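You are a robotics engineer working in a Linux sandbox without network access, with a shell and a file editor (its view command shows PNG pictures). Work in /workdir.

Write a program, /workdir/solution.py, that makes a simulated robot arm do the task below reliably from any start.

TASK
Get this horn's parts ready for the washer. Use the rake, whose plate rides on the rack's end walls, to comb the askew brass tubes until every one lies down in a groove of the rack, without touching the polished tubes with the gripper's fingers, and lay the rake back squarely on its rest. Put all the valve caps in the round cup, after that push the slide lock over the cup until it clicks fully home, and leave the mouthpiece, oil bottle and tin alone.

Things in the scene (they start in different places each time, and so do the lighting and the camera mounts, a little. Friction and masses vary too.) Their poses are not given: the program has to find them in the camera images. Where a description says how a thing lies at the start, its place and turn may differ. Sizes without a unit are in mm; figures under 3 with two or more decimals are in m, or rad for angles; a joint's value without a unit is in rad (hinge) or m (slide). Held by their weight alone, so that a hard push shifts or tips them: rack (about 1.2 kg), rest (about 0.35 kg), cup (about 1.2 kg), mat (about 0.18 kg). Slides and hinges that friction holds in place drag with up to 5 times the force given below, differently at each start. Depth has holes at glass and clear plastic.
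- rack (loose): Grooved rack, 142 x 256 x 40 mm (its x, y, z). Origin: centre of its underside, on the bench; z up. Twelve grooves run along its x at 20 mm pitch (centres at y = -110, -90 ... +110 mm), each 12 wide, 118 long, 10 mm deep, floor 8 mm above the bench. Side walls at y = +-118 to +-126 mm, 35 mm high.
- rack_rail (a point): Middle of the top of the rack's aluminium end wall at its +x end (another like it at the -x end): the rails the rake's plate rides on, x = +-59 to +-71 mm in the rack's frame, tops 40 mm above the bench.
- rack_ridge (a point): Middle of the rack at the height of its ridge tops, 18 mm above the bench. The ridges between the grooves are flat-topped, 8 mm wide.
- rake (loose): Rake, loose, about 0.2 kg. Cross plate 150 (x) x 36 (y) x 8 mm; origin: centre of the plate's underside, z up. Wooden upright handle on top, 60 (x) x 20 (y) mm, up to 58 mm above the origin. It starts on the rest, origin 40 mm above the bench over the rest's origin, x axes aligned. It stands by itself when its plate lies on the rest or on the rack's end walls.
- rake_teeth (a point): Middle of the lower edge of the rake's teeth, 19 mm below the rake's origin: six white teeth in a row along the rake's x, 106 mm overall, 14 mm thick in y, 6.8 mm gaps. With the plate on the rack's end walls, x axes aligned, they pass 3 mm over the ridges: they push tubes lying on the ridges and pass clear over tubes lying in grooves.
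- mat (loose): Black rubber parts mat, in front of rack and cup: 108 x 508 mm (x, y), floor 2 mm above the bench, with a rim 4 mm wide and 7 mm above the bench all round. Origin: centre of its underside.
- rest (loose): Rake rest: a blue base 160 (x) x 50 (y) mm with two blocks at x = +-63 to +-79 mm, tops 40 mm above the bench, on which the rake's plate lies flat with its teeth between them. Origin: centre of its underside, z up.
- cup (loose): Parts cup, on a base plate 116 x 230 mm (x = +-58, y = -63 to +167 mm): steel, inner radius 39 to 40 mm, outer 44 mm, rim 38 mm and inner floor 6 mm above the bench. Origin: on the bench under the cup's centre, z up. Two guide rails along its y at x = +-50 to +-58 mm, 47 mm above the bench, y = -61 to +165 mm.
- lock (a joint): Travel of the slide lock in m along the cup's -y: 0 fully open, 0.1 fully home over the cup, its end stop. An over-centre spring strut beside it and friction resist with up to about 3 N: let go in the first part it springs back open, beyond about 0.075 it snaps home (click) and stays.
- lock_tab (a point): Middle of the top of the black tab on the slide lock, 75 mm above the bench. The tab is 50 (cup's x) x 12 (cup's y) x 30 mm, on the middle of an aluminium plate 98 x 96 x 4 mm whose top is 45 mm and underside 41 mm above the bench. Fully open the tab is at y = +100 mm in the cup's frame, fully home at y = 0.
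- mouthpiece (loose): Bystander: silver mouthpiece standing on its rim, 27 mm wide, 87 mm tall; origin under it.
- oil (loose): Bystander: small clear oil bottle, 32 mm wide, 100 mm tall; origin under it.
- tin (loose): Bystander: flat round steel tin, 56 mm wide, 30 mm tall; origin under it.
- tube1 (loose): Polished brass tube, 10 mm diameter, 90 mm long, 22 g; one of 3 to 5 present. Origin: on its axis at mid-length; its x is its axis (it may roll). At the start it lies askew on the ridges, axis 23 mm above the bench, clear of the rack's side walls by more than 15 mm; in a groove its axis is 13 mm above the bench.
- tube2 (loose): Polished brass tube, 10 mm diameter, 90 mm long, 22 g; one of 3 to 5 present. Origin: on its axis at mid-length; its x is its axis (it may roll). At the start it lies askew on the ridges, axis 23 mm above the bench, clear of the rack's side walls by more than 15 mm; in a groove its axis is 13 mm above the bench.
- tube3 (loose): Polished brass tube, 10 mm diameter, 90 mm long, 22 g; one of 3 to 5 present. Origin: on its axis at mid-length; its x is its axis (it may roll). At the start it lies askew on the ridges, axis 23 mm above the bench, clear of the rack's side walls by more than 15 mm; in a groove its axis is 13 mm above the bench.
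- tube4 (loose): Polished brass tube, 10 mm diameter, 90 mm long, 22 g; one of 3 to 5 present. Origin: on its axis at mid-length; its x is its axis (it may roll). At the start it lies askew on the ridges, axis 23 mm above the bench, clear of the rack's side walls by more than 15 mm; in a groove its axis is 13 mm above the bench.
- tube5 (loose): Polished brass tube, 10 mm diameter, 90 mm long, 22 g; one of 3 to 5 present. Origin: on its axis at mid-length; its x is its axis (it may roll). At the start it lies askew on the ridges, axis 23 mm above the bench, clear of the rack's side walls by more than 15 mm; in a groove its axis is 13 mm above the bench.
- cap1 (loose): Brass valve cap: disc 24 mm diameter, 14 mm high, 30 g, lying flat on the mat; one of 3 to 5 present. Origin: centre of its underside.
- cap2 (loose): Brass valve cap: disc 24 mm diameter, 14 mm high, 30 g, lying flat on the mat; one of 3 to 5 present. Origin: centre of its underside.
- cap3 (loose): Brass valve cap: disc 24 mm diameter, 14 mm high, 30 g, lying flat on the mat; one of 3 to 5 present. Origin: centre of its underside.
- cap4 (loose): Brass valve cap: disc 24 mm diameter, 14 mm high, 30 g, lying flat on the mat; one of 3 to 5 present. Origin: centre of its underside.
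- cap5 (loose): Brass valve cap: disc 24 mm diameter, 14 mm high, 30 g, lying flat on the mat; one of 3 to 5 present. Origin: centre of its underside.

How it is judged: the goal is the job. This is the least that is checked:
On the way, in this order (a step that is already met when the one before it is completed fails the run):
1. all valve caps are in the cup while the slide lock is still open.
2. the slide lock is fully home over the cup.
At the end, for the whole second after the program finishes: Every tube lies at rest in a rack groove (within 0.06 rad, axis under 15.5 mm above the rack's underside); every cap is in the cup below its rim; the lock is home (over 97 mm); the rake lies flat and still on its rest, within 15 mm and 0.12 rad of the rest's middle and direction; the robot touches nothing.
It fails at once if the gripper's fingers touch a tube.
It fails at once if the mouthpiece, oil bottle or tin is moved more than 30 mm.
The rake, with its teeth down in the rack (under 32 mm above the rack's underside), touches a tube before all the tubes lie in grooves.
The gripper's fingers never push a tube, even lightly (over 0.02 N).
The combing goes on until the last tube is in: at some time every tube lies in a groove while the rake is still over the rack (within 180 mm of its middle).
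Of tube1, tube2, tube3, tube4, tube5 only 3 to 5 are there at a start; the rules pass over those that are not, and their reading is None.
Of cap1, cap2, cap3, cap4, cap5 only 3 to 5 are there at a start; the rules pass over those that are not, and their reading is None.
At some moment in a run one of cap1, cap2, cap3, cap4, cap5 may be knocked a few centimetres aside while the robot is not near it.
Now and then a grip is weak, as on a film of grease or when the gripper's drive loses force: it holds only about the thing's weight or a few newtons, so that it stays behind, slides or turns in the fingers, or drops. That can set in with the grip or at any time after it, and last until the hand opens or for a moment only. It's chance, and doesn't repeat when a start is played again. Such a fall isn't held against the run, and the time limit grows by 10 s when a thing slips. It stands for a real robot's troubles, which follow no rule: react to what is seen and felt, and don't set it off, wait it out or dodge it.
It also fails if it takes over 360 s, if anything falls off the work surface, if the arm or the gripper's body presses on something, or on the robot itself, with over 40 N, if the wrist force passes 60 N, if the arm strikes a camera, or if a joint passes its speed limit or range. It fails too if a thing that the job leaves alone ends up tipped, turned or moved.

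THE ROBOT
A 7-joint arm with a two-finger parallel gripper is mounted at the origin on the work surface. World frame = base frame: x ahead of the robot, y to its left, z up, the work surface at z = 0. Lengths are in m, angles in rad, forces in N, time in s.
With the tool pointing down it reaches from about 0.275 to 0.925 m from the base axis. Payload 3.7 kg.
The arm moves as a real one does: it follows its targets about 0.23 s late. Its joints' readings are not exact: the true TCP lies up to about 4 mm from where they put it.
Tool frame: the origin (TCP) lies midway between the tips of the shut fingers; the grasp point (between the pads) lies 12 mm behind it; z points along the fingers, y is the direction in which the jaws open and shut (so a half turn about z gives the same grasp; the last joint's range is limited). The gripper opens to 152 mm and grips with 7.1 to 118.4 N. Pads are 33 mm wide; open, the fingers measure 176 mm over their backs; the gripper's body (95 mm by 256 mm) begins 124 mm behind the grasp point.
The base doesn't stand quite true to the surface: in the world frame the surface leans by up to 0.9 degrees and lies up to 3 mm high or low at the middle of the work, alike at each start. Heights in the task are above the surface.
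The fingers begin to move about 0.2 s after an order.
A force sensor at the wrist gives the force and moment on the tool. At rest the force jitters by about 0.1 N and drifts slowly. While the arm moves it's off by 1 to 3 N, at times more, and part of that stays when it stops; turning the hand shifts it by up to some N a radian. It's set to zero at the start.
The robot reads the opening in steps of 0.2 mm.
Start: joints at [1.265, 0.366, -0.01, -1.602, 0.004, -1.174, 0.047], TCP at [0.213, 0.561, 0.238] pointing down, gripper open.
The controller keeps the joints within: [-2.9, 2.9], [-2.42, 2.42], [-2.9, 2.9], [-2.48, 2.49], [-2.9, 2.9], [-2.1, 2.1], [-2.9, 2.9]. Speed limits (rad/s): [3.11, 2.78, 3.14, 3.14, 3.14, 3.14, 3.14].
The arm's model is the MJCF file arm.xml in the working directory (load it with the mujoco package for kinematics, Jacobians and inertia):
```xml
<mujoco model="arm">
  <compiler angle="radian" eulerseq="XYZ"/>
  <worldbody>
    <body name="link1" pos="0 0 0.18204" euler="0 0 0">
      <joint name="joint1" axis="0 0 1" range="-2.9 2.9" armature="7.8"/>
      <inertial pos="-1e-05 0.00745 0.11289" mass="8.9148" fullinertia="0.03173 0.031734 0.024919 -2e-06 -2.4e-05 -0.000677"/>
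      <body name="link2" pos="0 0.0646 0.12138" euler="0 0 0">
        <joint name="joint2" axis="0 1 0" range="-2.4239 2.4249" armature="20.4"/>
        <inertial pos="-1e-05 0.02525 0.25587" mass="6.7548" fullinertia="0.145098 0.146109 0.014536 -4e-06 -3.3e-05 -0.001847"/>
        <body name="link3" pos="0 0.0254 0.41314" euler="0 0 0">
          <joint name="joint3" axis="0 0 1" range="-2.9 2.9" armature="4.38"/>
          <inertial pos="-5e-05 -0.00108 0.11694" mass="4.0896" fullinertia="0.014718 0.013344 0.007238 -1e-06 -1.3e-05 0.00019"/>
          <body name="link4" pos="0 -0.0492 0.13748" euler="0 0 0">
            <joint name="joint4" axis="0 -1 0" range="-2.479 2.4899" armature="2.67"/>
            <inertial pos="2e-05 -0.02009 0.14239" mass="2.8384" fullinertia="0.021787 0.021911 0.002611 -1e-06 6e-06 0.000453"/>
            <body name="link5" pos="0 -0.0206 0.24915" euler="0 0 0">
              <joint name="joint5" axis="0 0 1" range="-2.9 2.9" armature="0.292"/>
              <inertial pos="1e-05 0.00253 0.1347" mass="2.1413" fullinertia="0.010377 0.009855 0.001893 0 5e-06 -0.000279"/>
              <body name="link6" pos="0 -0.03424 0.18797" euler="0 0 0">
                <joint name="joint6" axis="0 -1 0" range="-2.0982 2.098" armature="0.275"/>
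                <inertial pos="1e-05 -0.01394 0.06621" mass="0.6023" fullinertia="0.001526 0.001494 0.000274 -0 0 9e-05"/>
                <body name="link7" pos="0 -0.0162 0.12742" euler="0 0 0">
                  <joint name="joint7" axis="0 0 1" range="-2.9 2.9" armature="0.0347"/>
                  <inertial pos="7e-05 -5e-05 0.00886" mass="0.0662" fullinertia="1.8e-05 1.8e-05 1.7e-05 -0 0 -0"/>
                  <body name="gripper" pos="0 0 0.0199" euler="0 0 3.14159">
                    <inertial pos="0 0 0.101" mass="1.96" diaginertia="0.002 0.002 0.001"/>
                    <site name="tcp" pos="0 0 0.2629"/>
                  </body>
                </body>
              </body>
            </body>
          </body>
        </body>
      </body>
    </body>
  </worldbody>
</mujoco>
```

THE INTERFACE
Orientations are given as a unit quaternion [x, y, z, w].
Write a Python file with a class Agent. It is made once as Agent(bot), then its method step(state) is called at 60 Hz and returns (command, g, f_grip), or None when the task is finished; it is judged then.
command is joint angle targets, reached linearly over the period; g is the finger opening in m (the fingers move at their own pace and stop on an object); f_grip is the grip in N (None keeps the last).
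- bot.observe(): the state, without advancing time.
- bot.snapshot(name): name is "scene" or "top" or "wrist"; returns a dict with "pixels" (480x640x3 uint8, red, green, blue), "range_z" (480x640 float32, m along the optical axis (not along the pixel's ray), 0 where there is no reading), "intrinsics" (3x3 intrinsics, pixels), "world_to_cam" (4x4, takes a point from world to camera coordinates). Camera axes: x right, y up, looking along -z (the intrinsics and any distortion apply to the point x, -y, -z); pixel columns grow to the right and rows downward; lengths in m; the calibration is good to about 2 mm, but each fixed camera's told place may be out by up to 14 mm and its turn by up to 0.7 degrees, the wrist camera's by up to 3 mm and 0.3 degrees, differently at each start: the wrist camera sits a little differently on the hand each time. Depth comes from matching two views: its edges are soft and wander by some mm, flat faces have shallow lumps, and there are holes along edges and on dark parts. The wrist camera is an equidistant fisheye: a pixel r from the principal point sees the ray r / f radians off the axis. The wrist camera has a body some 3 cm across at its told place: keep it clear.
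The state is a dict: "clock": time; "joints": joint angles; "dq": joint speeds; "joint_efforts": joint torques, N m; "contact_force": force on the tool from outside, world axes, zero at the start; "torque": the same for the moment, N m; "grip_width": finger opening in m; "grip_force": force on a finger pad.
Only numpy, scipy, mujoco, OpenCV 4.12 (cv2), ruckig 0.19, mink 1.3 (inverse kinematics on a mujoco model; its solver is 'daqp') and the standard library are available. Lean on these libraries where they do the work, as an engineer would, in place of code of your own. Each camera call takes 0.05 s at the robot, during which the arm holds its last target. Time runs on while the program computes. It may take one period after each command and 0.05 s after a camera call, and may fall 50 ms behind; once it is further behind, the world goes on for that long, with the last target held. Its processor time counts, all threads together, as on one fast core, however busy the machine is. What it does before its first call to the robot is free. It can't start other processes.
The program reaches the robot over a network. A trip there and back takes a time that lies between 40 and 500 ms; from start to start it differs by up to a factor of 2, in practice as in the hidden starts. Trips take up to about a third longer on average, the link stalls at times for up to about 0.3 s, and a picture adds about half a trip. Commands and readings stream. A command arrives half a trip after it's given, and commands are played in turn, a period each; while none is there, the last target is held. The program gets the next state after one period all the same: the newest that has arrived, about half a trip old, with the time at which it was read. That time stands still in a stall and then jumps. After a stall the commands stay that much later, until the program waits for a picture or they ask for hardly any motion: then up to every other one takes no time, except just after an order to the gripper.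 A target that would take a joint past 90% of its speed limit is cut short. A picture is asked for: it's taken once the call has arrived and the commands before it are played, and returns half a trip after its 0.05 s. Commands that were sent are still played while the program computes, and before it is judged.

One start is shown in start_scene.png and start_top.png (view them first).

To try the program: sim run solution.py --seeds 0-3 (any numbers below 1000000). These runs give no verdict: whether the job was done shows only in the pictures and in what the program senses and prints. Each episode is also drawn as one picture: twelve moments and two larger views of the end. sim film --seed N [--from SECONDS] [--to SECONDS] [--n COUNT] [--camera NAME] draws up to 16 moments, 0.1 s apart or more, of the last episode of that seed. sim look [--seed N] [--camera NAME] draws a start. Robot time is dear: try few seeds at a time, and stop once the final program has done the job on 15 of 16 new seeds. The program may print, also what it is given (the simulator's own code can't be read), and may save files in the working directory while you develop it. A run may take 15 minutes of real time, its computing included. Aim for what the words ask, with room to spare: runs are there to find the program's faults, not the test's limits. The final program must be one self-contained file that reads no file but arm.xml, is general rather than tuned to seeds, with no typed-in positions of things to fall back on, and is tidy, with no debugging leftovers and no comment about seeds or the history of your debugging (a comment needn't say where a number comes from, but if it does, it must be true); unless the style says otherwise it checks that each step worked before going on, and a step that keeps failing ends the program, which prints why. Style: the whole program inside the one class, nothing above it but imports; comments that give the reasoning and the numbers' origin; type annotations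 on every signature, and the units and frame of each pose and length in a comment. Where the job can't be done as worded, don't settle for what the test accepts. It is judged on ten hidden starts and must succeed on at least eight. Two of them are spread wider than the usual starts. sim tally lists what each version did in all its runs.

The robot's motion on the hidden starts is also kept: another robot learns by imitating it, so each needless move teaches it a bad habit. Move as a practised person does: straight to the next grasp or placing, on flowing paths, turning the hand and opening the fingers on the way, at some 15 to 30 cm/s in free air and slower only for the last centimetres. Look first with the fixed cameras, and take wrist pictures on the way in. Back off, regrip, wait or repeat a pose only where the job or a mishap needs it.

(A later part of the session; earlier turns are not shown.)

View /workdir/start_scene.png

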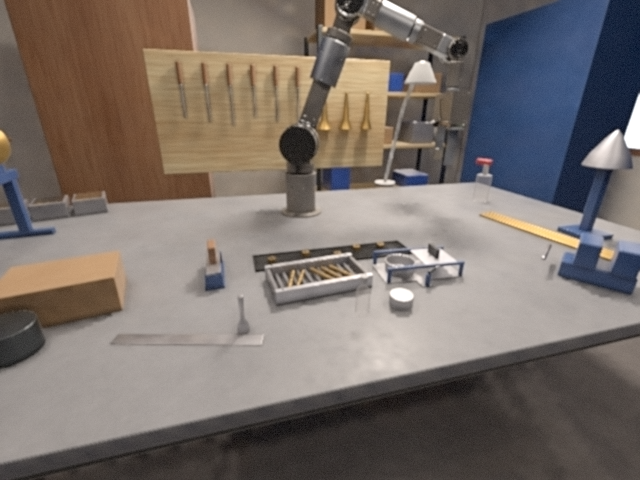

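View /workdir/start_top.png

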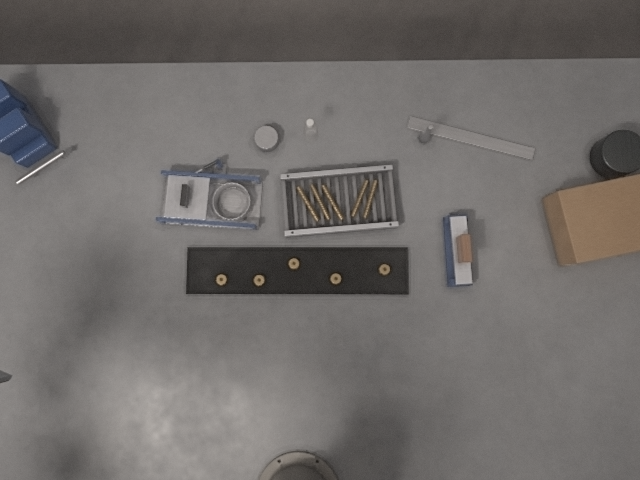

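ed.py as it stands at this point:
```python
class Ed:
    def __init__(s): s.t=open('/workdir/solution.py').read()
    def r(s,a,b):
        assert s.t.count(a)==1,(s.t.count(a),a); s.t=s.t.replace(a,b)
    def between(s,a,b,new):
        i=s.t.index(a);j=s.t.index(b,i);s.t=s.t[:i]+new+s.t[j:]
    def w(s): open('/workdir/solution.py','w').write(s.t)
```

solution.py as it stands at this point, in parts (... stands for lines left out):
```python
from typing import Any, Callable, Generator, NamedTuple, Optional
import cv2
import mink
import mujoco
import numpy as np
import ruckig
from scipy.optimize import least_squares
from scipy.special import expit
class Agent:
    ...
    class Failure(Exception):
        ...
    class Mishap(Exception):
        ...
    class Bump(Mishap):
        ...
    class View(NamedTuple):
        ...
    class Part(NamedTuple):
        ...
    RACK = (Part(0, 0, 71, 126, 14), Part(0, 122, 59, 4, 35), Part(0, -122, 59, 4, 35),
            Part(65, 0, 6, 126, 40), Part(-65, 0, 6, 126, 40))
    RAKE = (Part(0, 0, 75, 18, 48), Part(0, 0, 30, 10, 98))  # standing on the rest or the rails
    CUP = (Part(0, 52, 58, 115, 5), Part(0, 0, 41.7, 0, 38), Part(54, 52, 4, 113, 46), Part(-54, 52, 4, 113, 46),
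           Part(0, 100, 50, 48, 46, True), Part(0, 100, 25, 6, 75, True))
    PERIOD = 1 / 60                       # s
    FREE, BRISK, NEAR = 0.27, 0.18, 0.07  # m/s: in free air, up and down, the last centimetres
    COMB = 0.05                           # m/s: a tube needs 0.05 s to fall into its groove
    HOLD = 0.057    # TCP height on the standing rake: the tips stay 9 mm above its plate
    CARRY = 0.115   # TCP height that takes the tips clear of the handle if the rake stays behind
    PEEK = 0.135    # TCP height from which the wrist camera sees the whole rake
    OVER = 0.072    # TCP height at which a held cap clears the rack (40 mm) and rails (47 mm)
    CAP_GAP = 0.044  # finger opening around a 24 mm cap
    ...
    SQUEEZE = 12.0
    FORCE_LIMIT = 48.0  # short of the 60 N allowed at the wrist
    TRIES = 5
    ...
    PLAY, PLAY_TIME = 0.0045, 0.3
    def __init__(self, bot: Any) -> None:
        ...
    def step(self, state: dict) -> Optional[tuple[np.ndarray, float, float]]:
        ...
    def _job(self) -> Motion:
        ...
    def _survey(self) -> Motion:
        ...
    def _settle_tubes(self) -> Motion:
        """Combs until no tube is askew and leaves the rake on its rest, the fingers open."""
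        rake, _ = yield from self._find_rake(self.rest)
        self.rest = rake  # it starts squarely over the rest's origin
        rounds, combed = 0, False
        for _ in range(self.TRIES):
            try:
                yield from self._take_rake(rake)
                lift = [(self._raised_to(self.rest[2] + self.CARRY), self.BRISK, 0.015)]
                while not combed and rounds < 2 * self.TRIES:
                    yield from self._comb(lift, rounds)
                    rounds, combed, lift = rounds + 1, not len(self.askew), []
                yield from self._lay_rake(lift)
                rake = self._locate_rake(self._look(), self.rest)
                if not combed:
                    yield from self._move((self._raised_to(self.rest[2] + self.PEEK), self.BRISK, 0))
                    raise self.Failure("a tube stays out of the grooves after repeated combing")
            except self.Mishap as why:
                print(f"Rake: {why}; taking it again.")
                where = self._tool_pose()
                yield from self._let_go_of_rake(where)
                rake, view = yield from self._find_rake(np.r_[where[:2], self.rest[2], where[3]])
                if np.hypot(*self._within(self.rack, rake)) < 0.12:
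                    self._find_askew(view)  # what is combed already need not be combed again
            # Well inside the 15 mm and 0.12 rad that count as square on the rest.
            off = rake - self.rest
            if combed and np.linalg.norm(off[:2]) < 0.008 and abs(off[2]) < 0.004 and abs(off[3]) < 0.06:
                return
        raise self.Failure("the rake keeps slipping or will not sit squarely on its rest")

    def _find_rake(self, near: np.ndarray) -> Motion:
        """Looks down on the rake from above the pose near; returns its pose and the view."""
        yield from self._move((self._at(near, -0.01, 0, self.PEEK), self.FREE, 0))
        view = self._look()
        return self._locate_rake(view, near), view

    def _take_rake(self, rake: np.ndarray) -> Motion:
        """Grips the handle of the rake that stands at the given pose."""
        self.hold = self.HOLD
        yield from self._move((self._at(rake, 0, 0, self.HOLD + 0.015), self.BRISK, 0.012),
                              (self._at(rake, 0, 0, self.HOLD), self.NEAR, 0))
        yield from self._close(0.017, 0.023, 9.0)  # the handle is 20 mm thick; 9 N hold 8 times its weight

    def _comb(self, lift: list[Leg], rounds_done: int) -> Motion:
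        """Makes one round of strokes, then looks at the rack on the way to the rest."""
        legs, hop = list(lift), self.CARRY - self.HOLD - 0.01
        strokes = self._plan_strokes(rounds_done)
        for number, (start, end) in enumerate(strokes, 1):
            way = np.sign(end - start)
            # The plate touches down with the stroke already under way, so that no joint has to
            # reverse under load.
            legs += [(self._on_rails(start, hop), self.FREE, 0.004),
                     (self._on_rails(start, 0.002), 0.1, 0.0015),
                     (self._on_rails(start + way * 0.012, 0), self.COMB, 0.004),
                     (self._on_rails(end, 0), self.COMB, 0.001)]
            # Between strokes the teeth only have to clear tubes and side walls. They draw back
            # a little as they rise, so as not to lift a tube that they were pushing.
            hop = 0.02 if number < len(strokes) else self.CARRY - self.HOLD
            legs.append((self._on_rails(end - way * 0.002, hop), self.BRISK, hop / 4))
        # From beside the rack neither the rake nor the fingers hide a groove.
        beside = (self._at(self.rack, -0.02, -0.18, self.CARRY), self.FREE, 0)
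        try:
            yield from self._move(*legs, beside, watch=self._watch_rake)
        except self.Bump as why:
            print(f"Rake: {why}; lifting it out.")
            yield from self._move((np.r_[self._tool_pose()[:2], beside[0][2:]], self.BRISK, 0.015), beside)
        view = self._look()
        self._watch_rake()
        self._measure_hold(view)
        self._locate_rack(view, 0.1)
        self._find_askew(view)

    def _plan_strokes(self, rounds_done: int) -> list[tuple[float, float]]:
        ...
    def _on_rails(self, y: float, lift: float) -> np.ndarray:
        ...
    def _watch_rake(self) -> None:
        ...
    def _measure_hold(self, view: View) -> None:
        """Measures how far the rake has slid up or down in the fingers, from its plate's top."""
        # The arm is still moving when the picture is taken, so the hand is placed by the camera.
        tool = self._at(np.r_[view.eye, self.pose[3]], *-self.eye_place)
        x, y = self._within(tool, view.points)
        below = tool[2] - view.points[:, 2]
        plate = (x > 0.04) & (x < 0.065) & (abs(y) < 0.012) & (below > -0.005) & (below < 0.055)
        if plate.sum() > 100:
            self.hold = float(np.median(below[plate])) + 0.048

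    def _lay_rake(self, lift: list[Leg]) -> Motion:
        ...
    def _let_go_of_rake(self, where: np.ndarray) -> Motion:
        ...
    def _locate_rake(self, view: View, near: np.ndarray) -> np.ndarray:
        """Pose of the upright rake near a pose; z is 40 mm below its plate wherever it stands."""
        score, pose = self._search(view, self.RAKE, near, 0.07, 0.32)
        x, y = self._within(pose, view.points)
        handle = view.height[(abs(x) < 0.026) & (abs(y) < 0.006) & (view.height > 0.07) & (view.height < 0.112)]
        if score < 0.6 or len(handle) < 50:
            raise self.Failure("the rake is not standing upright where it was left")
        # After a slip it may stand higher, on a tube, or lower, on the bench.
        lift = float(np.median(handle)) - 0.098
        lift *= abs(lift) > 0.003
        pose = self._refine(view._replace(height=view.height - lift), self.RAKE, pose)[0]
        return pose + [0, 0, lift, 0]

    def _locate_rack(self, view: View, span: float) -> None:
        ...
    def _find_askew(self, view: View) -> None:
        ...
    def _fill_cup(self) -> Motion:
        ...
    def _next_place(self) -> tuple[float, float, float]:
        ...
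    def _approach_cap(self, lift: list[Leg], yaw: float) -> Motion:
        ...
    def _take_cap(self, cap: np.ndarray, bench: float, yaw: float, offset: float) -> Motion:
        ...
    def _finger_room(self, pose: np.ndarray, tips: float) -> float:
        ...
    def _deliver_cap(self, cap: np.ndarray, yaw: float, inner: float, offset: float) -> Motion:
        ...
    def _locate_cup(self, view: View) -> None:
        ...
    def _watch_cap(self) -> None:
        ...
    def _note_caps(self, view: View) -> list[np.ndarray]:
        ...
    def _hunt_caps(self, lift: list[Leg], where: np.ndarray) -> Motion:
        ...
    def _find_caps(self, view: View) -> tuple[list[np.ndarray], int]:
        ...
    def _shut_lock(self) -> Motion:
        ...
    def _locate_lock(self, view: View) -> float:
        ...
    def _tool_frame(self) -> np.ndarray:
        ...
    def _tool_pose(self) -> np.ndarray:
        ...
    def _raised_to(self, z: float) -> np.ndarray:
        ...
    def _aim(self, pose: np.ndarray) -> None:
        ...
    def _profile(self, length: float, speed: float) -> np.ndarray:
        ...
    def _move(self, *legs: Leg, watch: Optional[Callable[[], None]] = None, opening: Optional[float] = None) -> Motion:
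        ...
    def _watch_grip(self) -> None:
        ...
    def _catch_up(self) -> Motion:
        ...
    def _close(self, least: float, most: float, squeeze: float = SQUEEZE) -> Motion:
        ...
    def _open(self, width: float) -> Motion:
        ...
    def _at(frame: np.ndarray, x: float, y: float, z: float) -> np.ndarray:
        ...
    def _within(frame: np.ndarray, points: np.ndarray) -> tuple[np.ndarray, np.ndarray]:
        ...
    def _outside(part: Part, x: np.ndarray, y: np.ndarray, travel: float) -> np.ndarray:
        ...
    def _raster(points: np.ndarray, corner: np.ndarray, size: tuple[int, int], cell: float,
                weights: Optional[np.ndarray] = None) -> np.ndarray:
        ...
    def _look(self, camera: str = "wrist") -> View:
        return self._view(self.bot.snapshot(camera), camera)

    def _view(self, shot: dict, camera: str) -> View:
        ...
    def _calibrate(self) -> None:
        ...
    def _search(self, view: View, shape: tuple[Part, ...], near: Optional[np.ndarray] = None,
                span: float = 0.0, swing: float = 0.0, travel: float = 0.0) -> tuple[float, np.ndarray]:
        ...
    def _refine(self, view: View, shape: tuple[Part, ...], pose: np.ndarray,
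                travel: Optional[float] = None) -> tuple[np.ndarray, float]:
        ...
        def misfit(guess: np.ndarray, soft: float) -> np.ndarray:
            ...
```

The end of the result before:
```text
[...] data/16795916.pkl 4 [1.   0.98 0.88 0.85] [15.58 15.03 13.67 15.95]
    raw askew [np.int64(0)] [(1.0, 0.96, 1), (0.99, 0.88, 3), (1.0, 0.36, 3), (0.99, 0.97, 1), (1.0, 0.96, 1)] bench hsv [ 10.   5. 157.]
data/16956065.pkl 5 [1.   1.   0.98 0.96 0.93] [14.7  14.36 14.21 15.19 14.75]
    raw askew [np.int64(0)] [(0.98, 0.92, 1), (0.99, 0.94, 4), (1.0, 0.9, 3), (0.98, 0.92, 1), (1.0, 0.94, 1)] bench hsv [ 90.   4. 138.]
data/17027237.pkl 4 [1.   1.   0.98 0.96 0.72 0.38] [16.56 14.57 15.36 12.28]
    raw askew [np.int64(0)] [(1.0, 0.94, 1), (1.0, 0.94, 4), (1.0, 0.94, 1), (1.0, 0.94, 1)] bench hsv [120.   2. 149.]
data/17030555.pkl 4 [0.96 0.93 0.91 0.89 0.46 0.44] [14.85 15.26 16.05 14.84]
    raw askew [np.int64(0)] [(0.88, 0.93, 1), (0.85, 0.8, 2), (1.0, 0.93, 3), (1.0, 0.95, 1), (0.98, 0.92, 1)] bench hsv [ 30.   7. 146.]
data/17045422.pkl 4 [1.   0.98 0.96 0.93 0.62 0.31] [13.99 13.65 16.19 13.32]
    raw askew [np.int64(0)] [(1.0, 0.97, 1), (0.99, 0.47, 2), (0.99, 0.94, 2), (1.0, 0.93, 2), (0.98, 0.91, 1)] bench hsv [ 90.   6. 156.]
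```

```bash
cd /workdir; python - <<'E'
from ed import Ed
e=Ed()
e.r("        cell, size, corner = 0.003, (220, 330), self.rack[:2] - [0.42, 0.45]\n","        # The grid spans rack, cup and mat with some 15 cm to spare.\n        cell, size, corner = 0.003, (200, 285), self.rack[:2] - [0.42, 0.33]\n")
e.w()
E
cat > inj.py <<'E'

_B = Agent
class Agent(_B):
    until = 0; n = 0; done = set(); low = 0
    def step(s, st):
        r = super().step(st); s.n += 1
        if r is None: return r
        w = st['grip_width']; held = s.opening == 0 and st['grip_force'] > 3
        x, y = s._within(s.rack, s.pose); z = s.pose[2] - s.rack[2]; dc = np.hypot(*s._within(s.cup, s.pose))
        def go(k, t, g):
            if k not in s.done: s.done.add(k); s.until = s.n + t; s.g = g; s.P('INJECT', k, s.pose)
        if held and abs(w-.02) < .001 and abs(x) < .01 and y > .09: s.low = 1
        if held and s.low and abs(w-.02) < .001 and y < -.0735 and z > .0: go('rails', 42, .023)
        if held and w > .0225 and s.cupped == 0 and z > .06 and dc < .17: go('cap1', 20, .03)
        if held and w > .0225 and s.cupped == 1 and z > .06 and dc < .075: go('cap2', 20, .03)
        if s.n < s.until: r = (r[0], s.g, r[2])
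        return r
E
cat solution.py devtail.py inj.py > dev.py; sim run dev.py --seeds 8-9 | tee out.txt;  python show.py $(grep saved out.txt | awk '{print $2}' | head -1)
```

View /workdir/pics/a.png

```text
seed 8: ran (23.17 s, 0.14 s of it while the program computed)
  peaks (forces smoothed over 0.04 s; joint_speed as a share of its limit): {'wrist_N': 18.34, 'joint_speed': 0.19}
  printed:
    [4.3] rack [ 0.6087 -0.121  -0.0004  0.0568] askew 2090 [-0.07   0.086] hold 0.057 trim 0.0 sc 0.85
    [6.5] rake [ 0.4866 -0.3798 -0.0019 -0.1768] 0.94
    [17.8] INJECT rails [ 0.6129 -0.1949  0.0565  0.0568]
    [19.1] rack [ 0.6035 -0.0213 -0.0009  0.0708] askew 0  hold 0.057 trim 0.0 sc 0.72
    Rake: it slipped from the fingers; taking it again.
    Stopped: the rake is not standing upright where it was left
    saved 17205931
seed 9: stopped at 21.41 s: the force at the wrist passed 60 N (21.41 s, 0.22 s of it while the program computed)
  peaks (forces smoothed over 0.04 s; joint_speed as a share of its limit): {'wrist_N': 68.07, 'joint_speed': 0.17}
  printed:
    [3.9] rack [ 0.6546 -0.0444  0.0006  0.0558] askew 1899 [-0.093  0.089] hold 0.057 trim 0.0 sc 0.86
    [6.0] rake [ 0.4854 -0.3376 -0.0011  0.0357] 0.93
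    [17.3] INJECT rails [ 0.6588 -0.1183  0.0574  0.0558]
    Rake: it slipped from the fingers; taking it again.
    [20.2] rake [ 0.6576 -0.1182 -0.0003  0.067 ] 0.86
    [20.2] rack [ 0.6546 -0.0444  0.0006  0.0558] askew 0  hold 0.057 trim 0.0 sc 0.86
seed 8 drawn, picture: /workdir/pics/film_27_8.png
seed 9 drawn, picture: /workdir/pics/film_27_9.png
2 run
```

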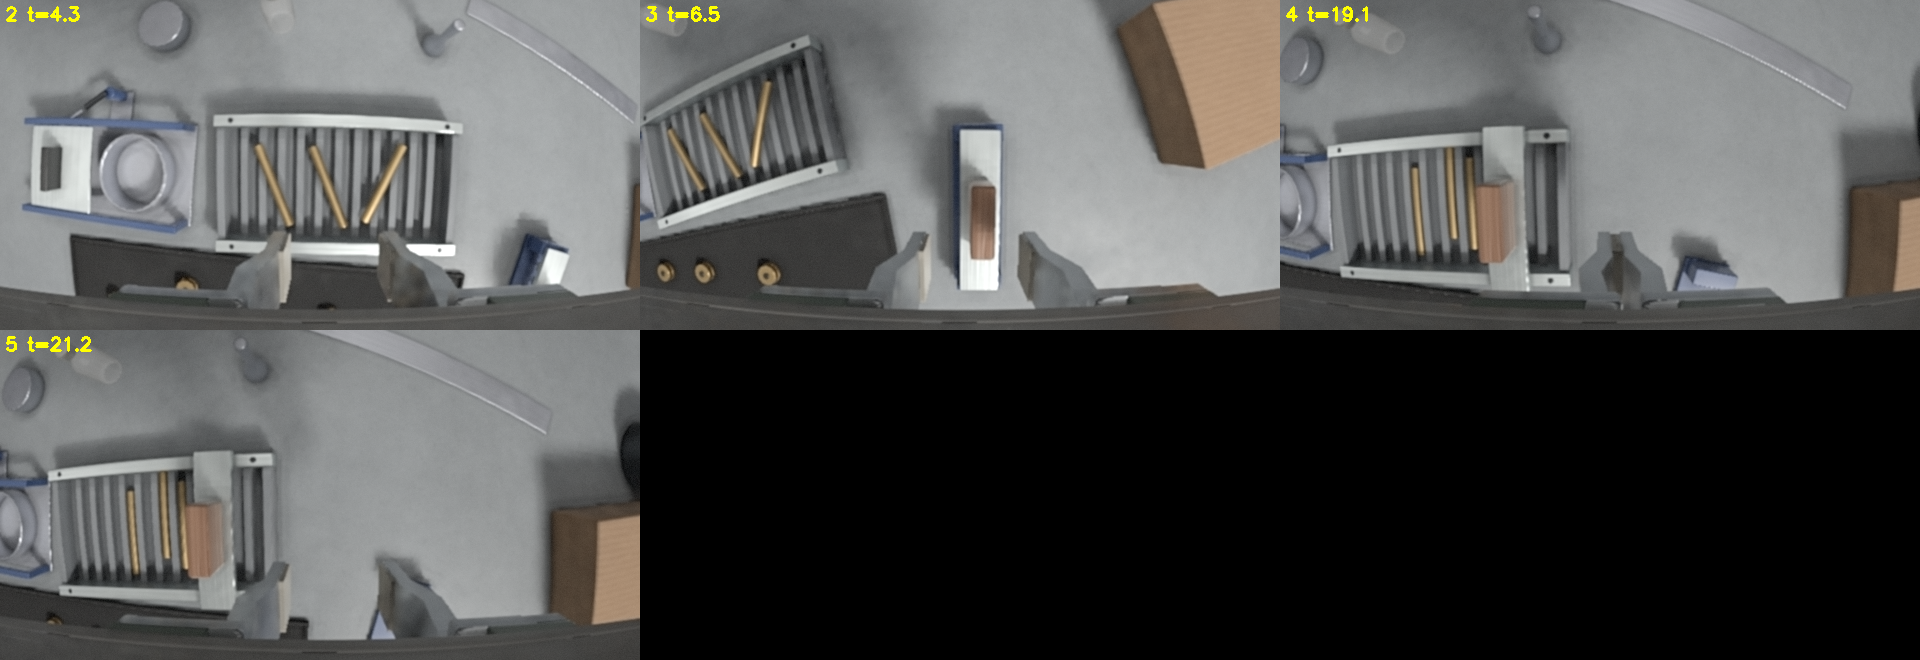

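```bash
cd /workdir; python - <<'E'
from ed import Ed
e=Ed()
e.between("    def _find_rake(","    def _take_rake(",'''    def _find_rake(self, near: np.ndarray) -> Motion:
        """Goes right above the rake, starting at the pose near; returns its pose and the view."""
        for _ in range(3):
            yield from self._move((self._at(np.r_[near[:2], self.rest[2], near[3]], -0.01, 0, self.PEEK), self.FREE, 0))
            view = self._look()
            rake = self._locate_rake(view, near)
            # From farther off the fingers, 20 mm to each side, would come down on the handle.
            if np.linalg.norm(rake[:2] - near[:2]) < 0.018:
                return rake, view
            near = rake
        raise self.Failure("the rake is not seen in the same place twice")

''')
e.r("self._find_rake(np.r_[where[:2], self.rest[2], where[3]])","self._find_rake(where)")
e.r("""        score, pose = self._search(view, self.RAKE, near, 0.07, 0.32)
""","""        score, pose = self._search(view, self.RAKE, near, 0.04, 0.16)
        if score < 0.75:  # a slip may be noticed up to 20 cm further on
            score, pose = self._search(view, self.RAKE, near, 0.2, 0.53)
""")
e.r("""        self._watch_rake()
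        self._measure_hold""","""        self._measure_hold""")
e.r("""        if plate.sum() > 100:
            self.hold = float""","""        if plate.sum() < 100 or self.state["grip_width"] < 0.012:
            raise self.Mishap("it slipped from the fingers")
        self.hold = float""")
e.r("""        return self._view(self.bot.snapshot(camera), camera)""","""        shot = self.bot.snapshot(camera)
        self.state = self.bot.observe()
        return self._view(shot, camera)""")
e.w()
E
cat solution.py devtail.py inj.py > dev.py; sim run dev.py --seeds 8-9 | tee out.txt;  python show.py $(grep saved out.txt | awk '{print $2}' | head -1)
```

View /workdir/pics/a.png

```text
seed 8: ran (89.37 s, 0.9 s of it while the program computed)
  peaks (forces smoothed over 0.04 s; joint_speed as a share of its limit): {'wrist_N': 23.93, 'joint_speed': 0.5}
  printed:
    [5.1] rack [ 0.6086 -0.121  -0.0004  0.0568] askew 2066 [-0.071  0.086] hold 0.057 trim 0.0 sc 0.85
    [7.1] rake [ 0.4867 -0.3798 -0.0019 -0.1778] 0.94
    [17.8] INJECT rails [ 0.6128 -0.1947  0.0583  0.0568]
    Rake: it slipped from the fingers; taking it again.
    [21.7] rake [ 0.6129 -0.1947 -0.0015  0.0467] 0.83
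    [23.1] rake [ 0.6119 -0.1936 -0.0011  0.0498] 0.86
    [23.1] rack [ 0.6086 -0.121  -0.0004  0.0568] askew 0  hold 0.057 trim 0.0 sc 0.86
    [26.6] rack [ 0.6101 -0.1222 -0.0012  0.0551] askew 0  hold 0.0574 trim -0.0 sc 0.84
    [29.3] rake [ 0.4867 -0.3791 -0.002  -0.1778] 0.8
    [34.4] INJECT cap1 [ 0.5046 -0.0269  0.0791 -0.845 ]
    [35.8] cup [ 0.6051  0.1054  0.0012 -0.0448] cupped 0 0 / 4 top 0
    Cap: it slipped from the fingers; looking for it.
    [45.5] cup [ 0.6052  0.1055  0.0013 -0.0431] cupped 0 0 / 4 top 0
    [52.1] INJECT cap2 [ 0.5474  0.1502  0.0858 -0.8281]
    [53.0] cup [ 0.6042  0.1053  0.0013 -0.0477] cupped 1 1 / 4 top 0.0218
    Cap: it slipped from the fingers; looking for it.
    [62.8] cup [ 0.6046  0.1064  0.0013 -0.0381] cupped 0 1 / 4 top 0.0225
    [70.7] cup [ 0.6054  0.1057  0.0013 -0.0422] cupped 2 2 / 4 top 0.0306
    [78.5] cup [ 0.6054  0.1056  0.0013 -0.0423] cupped 3 3 / 4 top 0.0307
    [82.3] cup [ 0.6043  0.1073  0.0013 -0.0396] cupped 4 4 / 4 top 0.0303
    [87.7] lock [ 0.6053  0.1066  0.0012 -0.0409] 0.0993
    Done: tubes in their grooves, rake on its rest, caps in the cup, lock home.
    saved 17343717
seed 9: ran (56.78 s, 0.78 s of it while the program computed)
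  peaks (forces smoothed over 0.04 s; joint_speed as a share of its limit): {'wrist_N': 20.05, 'joint_speed': 0.48}
  printed:
    [4.4] rack [ 0.6546 -0.0444  0.0006  0.0568] askew 1924 [-0.094  0.09 ] hold 0.057 trim 0.0 sc 0.86
    [6.5] rake [ 0.4851 -0.3376 -0.0011  0.0346] 0.93
    [17.5] INJECT rails [ 0.6588 -0.1182  0.0573  0.0568]
    Rake: it slipped from the fingers; taking it again.
    [20.7] rake [ 0.6575 -0.1181 -0.0003  0.0652] 0.86
    [21.8] rake [ 0.6581 -0.1171 -0.0002  0.0514] 0.87
    [21.8] rack [ 0.6546 -0.0444  0.0006  0.0568] askew 57 [-0.053 -0.048] hold 0.057 trim 0.0 sc 0.87
    [29.8] rack [ 0.6557 -0.0466  0.      0.0552] askew 0  hold 0.0578 trim 0.0001 sc 0.86
    [32.3] rake [ 0.484  -0.3375 -0.0015  0.034 ] 0.82
    [37.3] INJECT cap1 [ 0.5674  0.0683  0.0833 -0.785 ]
    [38.7] cup [0.633  0.218  0.0024 0.0319] cupped 0 0 / 4 top 0
    Cap: it slipped from the fingers; looking for it.
    [45.7] cup [0.633  0.2176 0.0025 0.0341] cupped 0 0 / 4 top 0
    [51.5] INJECT cap2 [ 0.5794  0.1708  0.0819 -0.7509]
    [52.4] cup [0.6327 0.218  0.0024 0.0312] cupped 1 1 / 4 top 0.0216
    Cap: it slipped from the fingers; looking for it.
    Stopped: a cap lies where the fingers cannot get around it
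    saved 17300041
seed 8 drawn, picture: /workdir/pics/film_29_8.png
seed 9 drawn, picture: /workdir/pics/film_29_9.png
2 run
```

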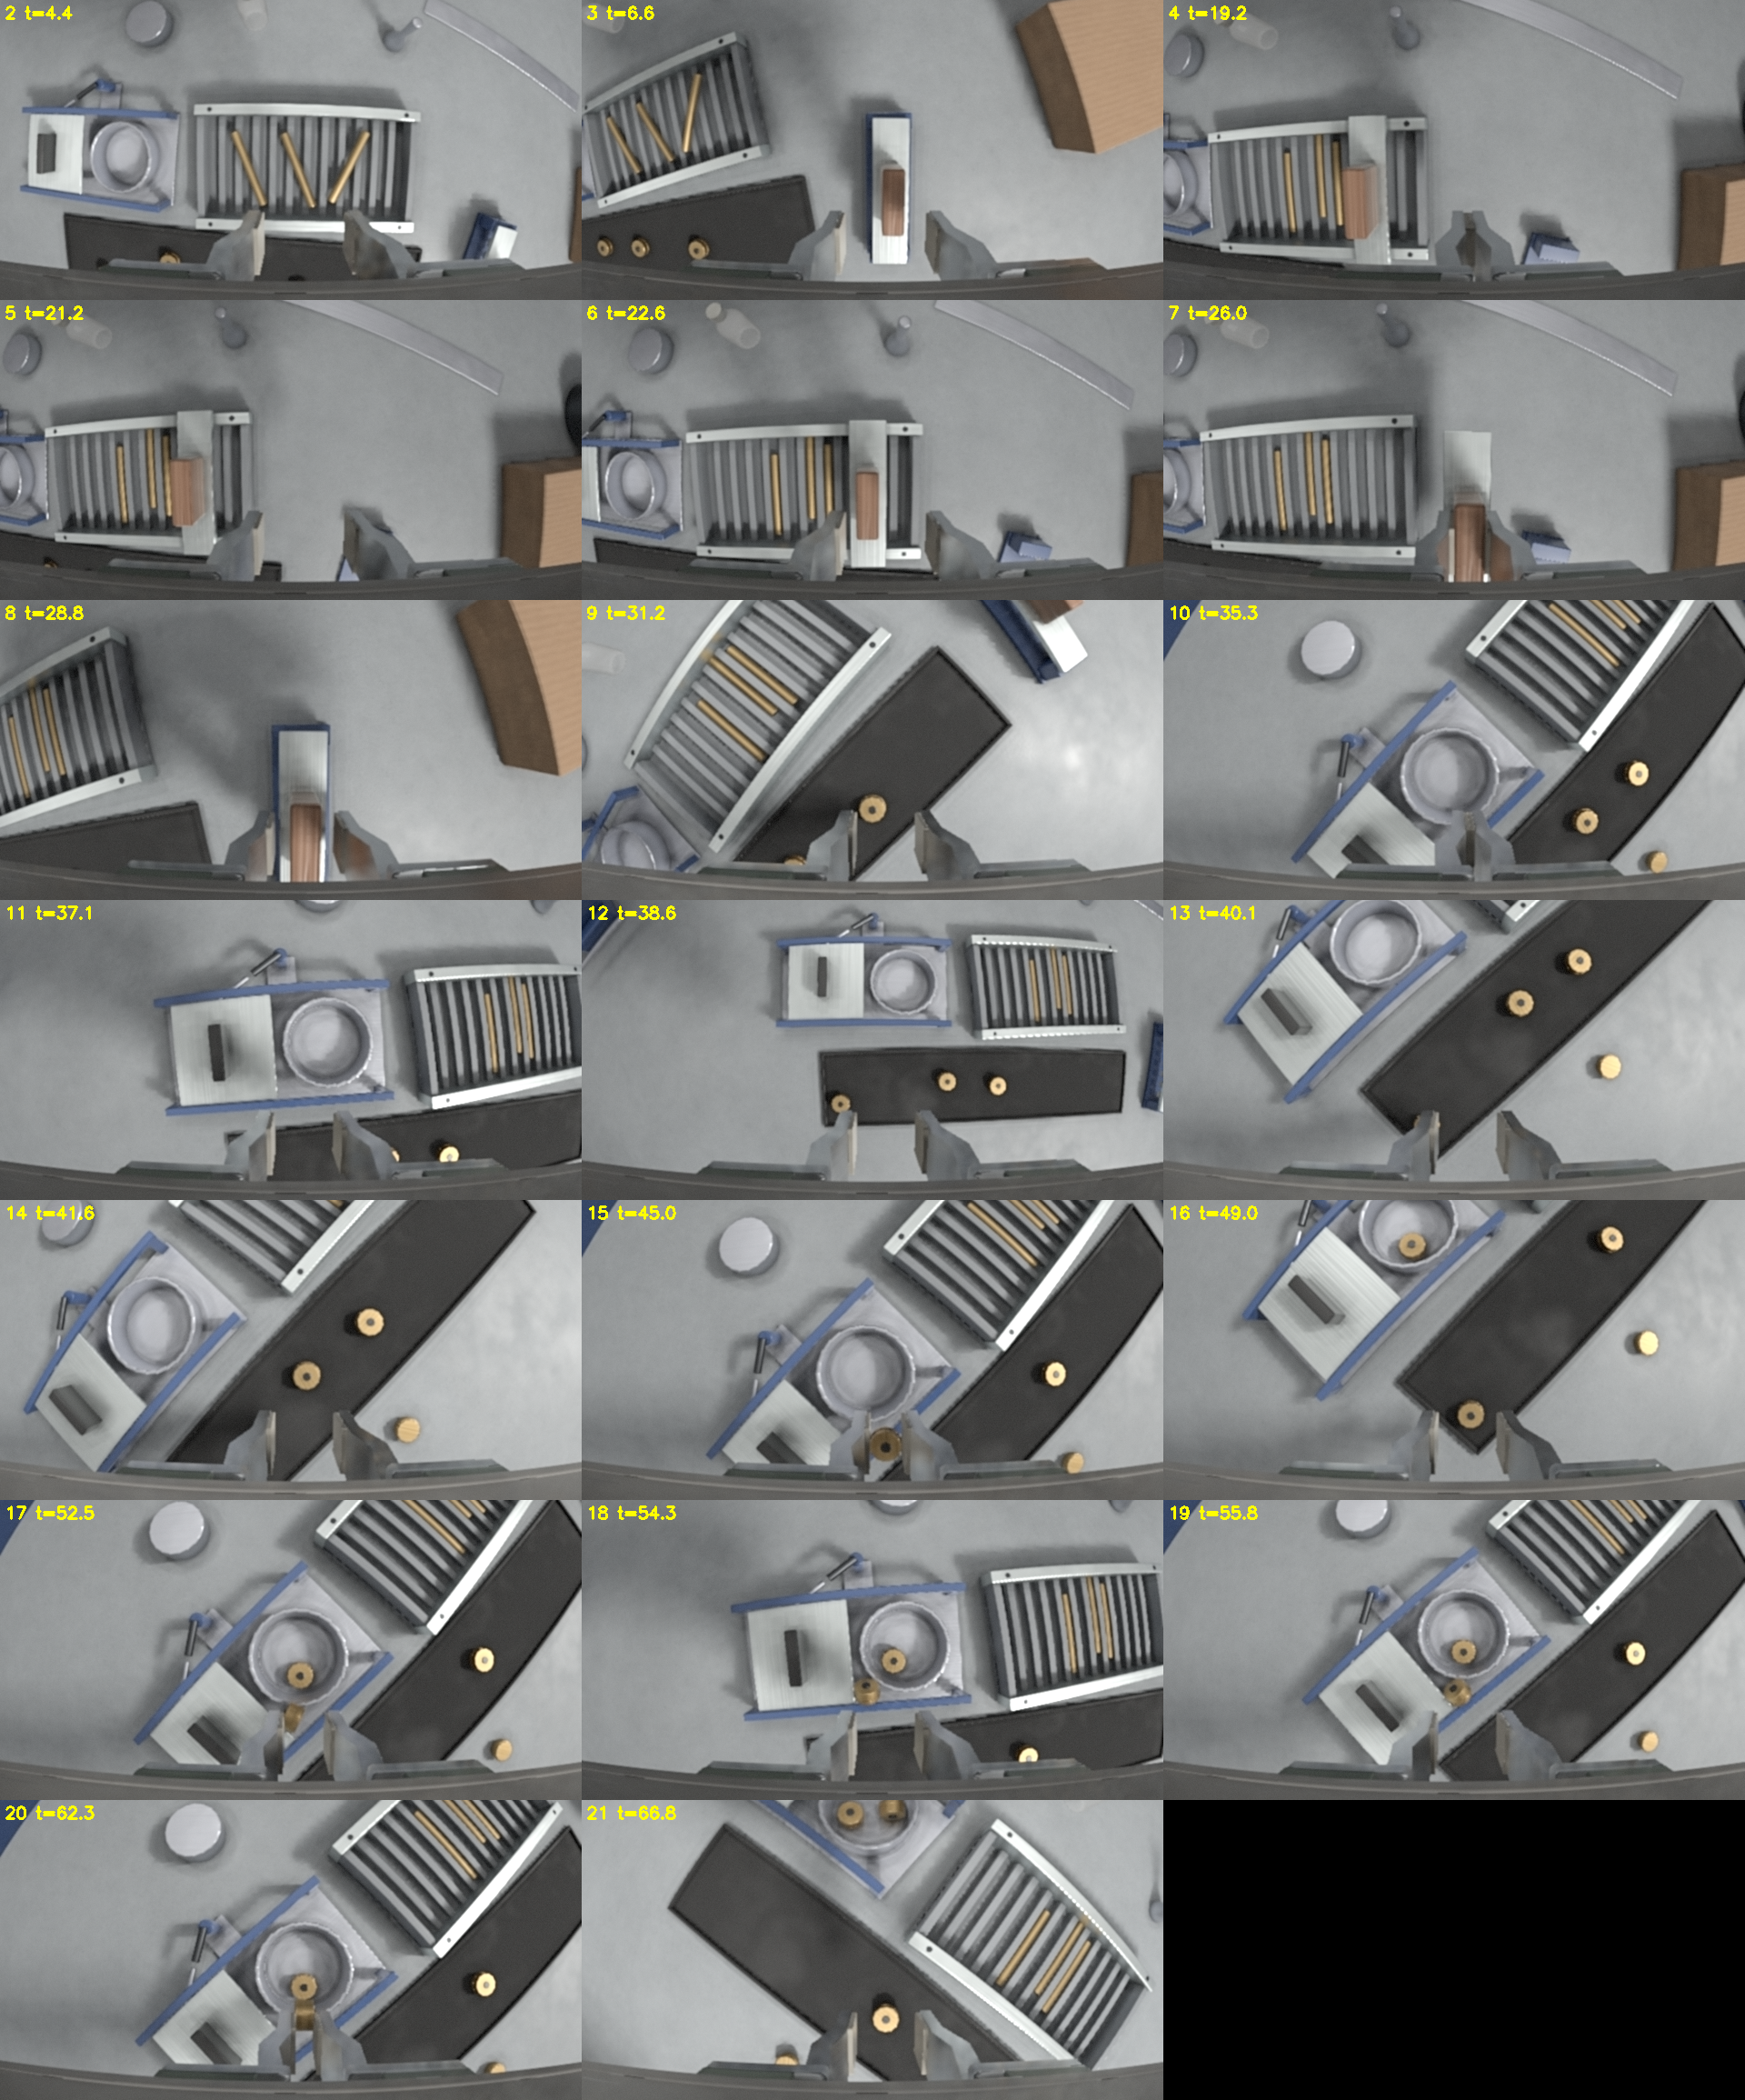

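```bash
cd /workdir; python - <<'E'
import pickle,numpy as np,cv2
np.set_printoptions(precision=4,suppress=True,linewidth=200)
from solution import Agent
shots,L,X=pickle.load(open('data/17300041.pkl','rb'));a=Agent(None);a.eye_shift=X['eye_shift'];a.rack=X['rack'];a.cup=X['cup'];a.cap_count=4
for s in shots[-3:]:
    for c in a._find_caps(a._view(s[1],'wrist'))[0]: print(np.array(a._within(a.cup,c)),c[2]-a.cup[2])
    print()
cv2.imwrite('pics/a.png',np.hstack([shots[i][1]['pixels'][:340,:,::-1] for i in (6,-2,-1)]))
E
```

View /workdir/pics/a.png

```text
[-0.0217 -0.0513] 0.01891196420111281
[-0.1248 -0.0669] 0.015567384831789967
[-0.1618 -0.2561] 0.014381939168209741

[-0.0204 -0.0529] 0.018332224841364268
[-0.1589 -0.255 ] 0.013821459428938202

[-0.0195 -0.0531] 0.01780131049840318
[-0.1615 -0.2562] 0.014245278239421046
```

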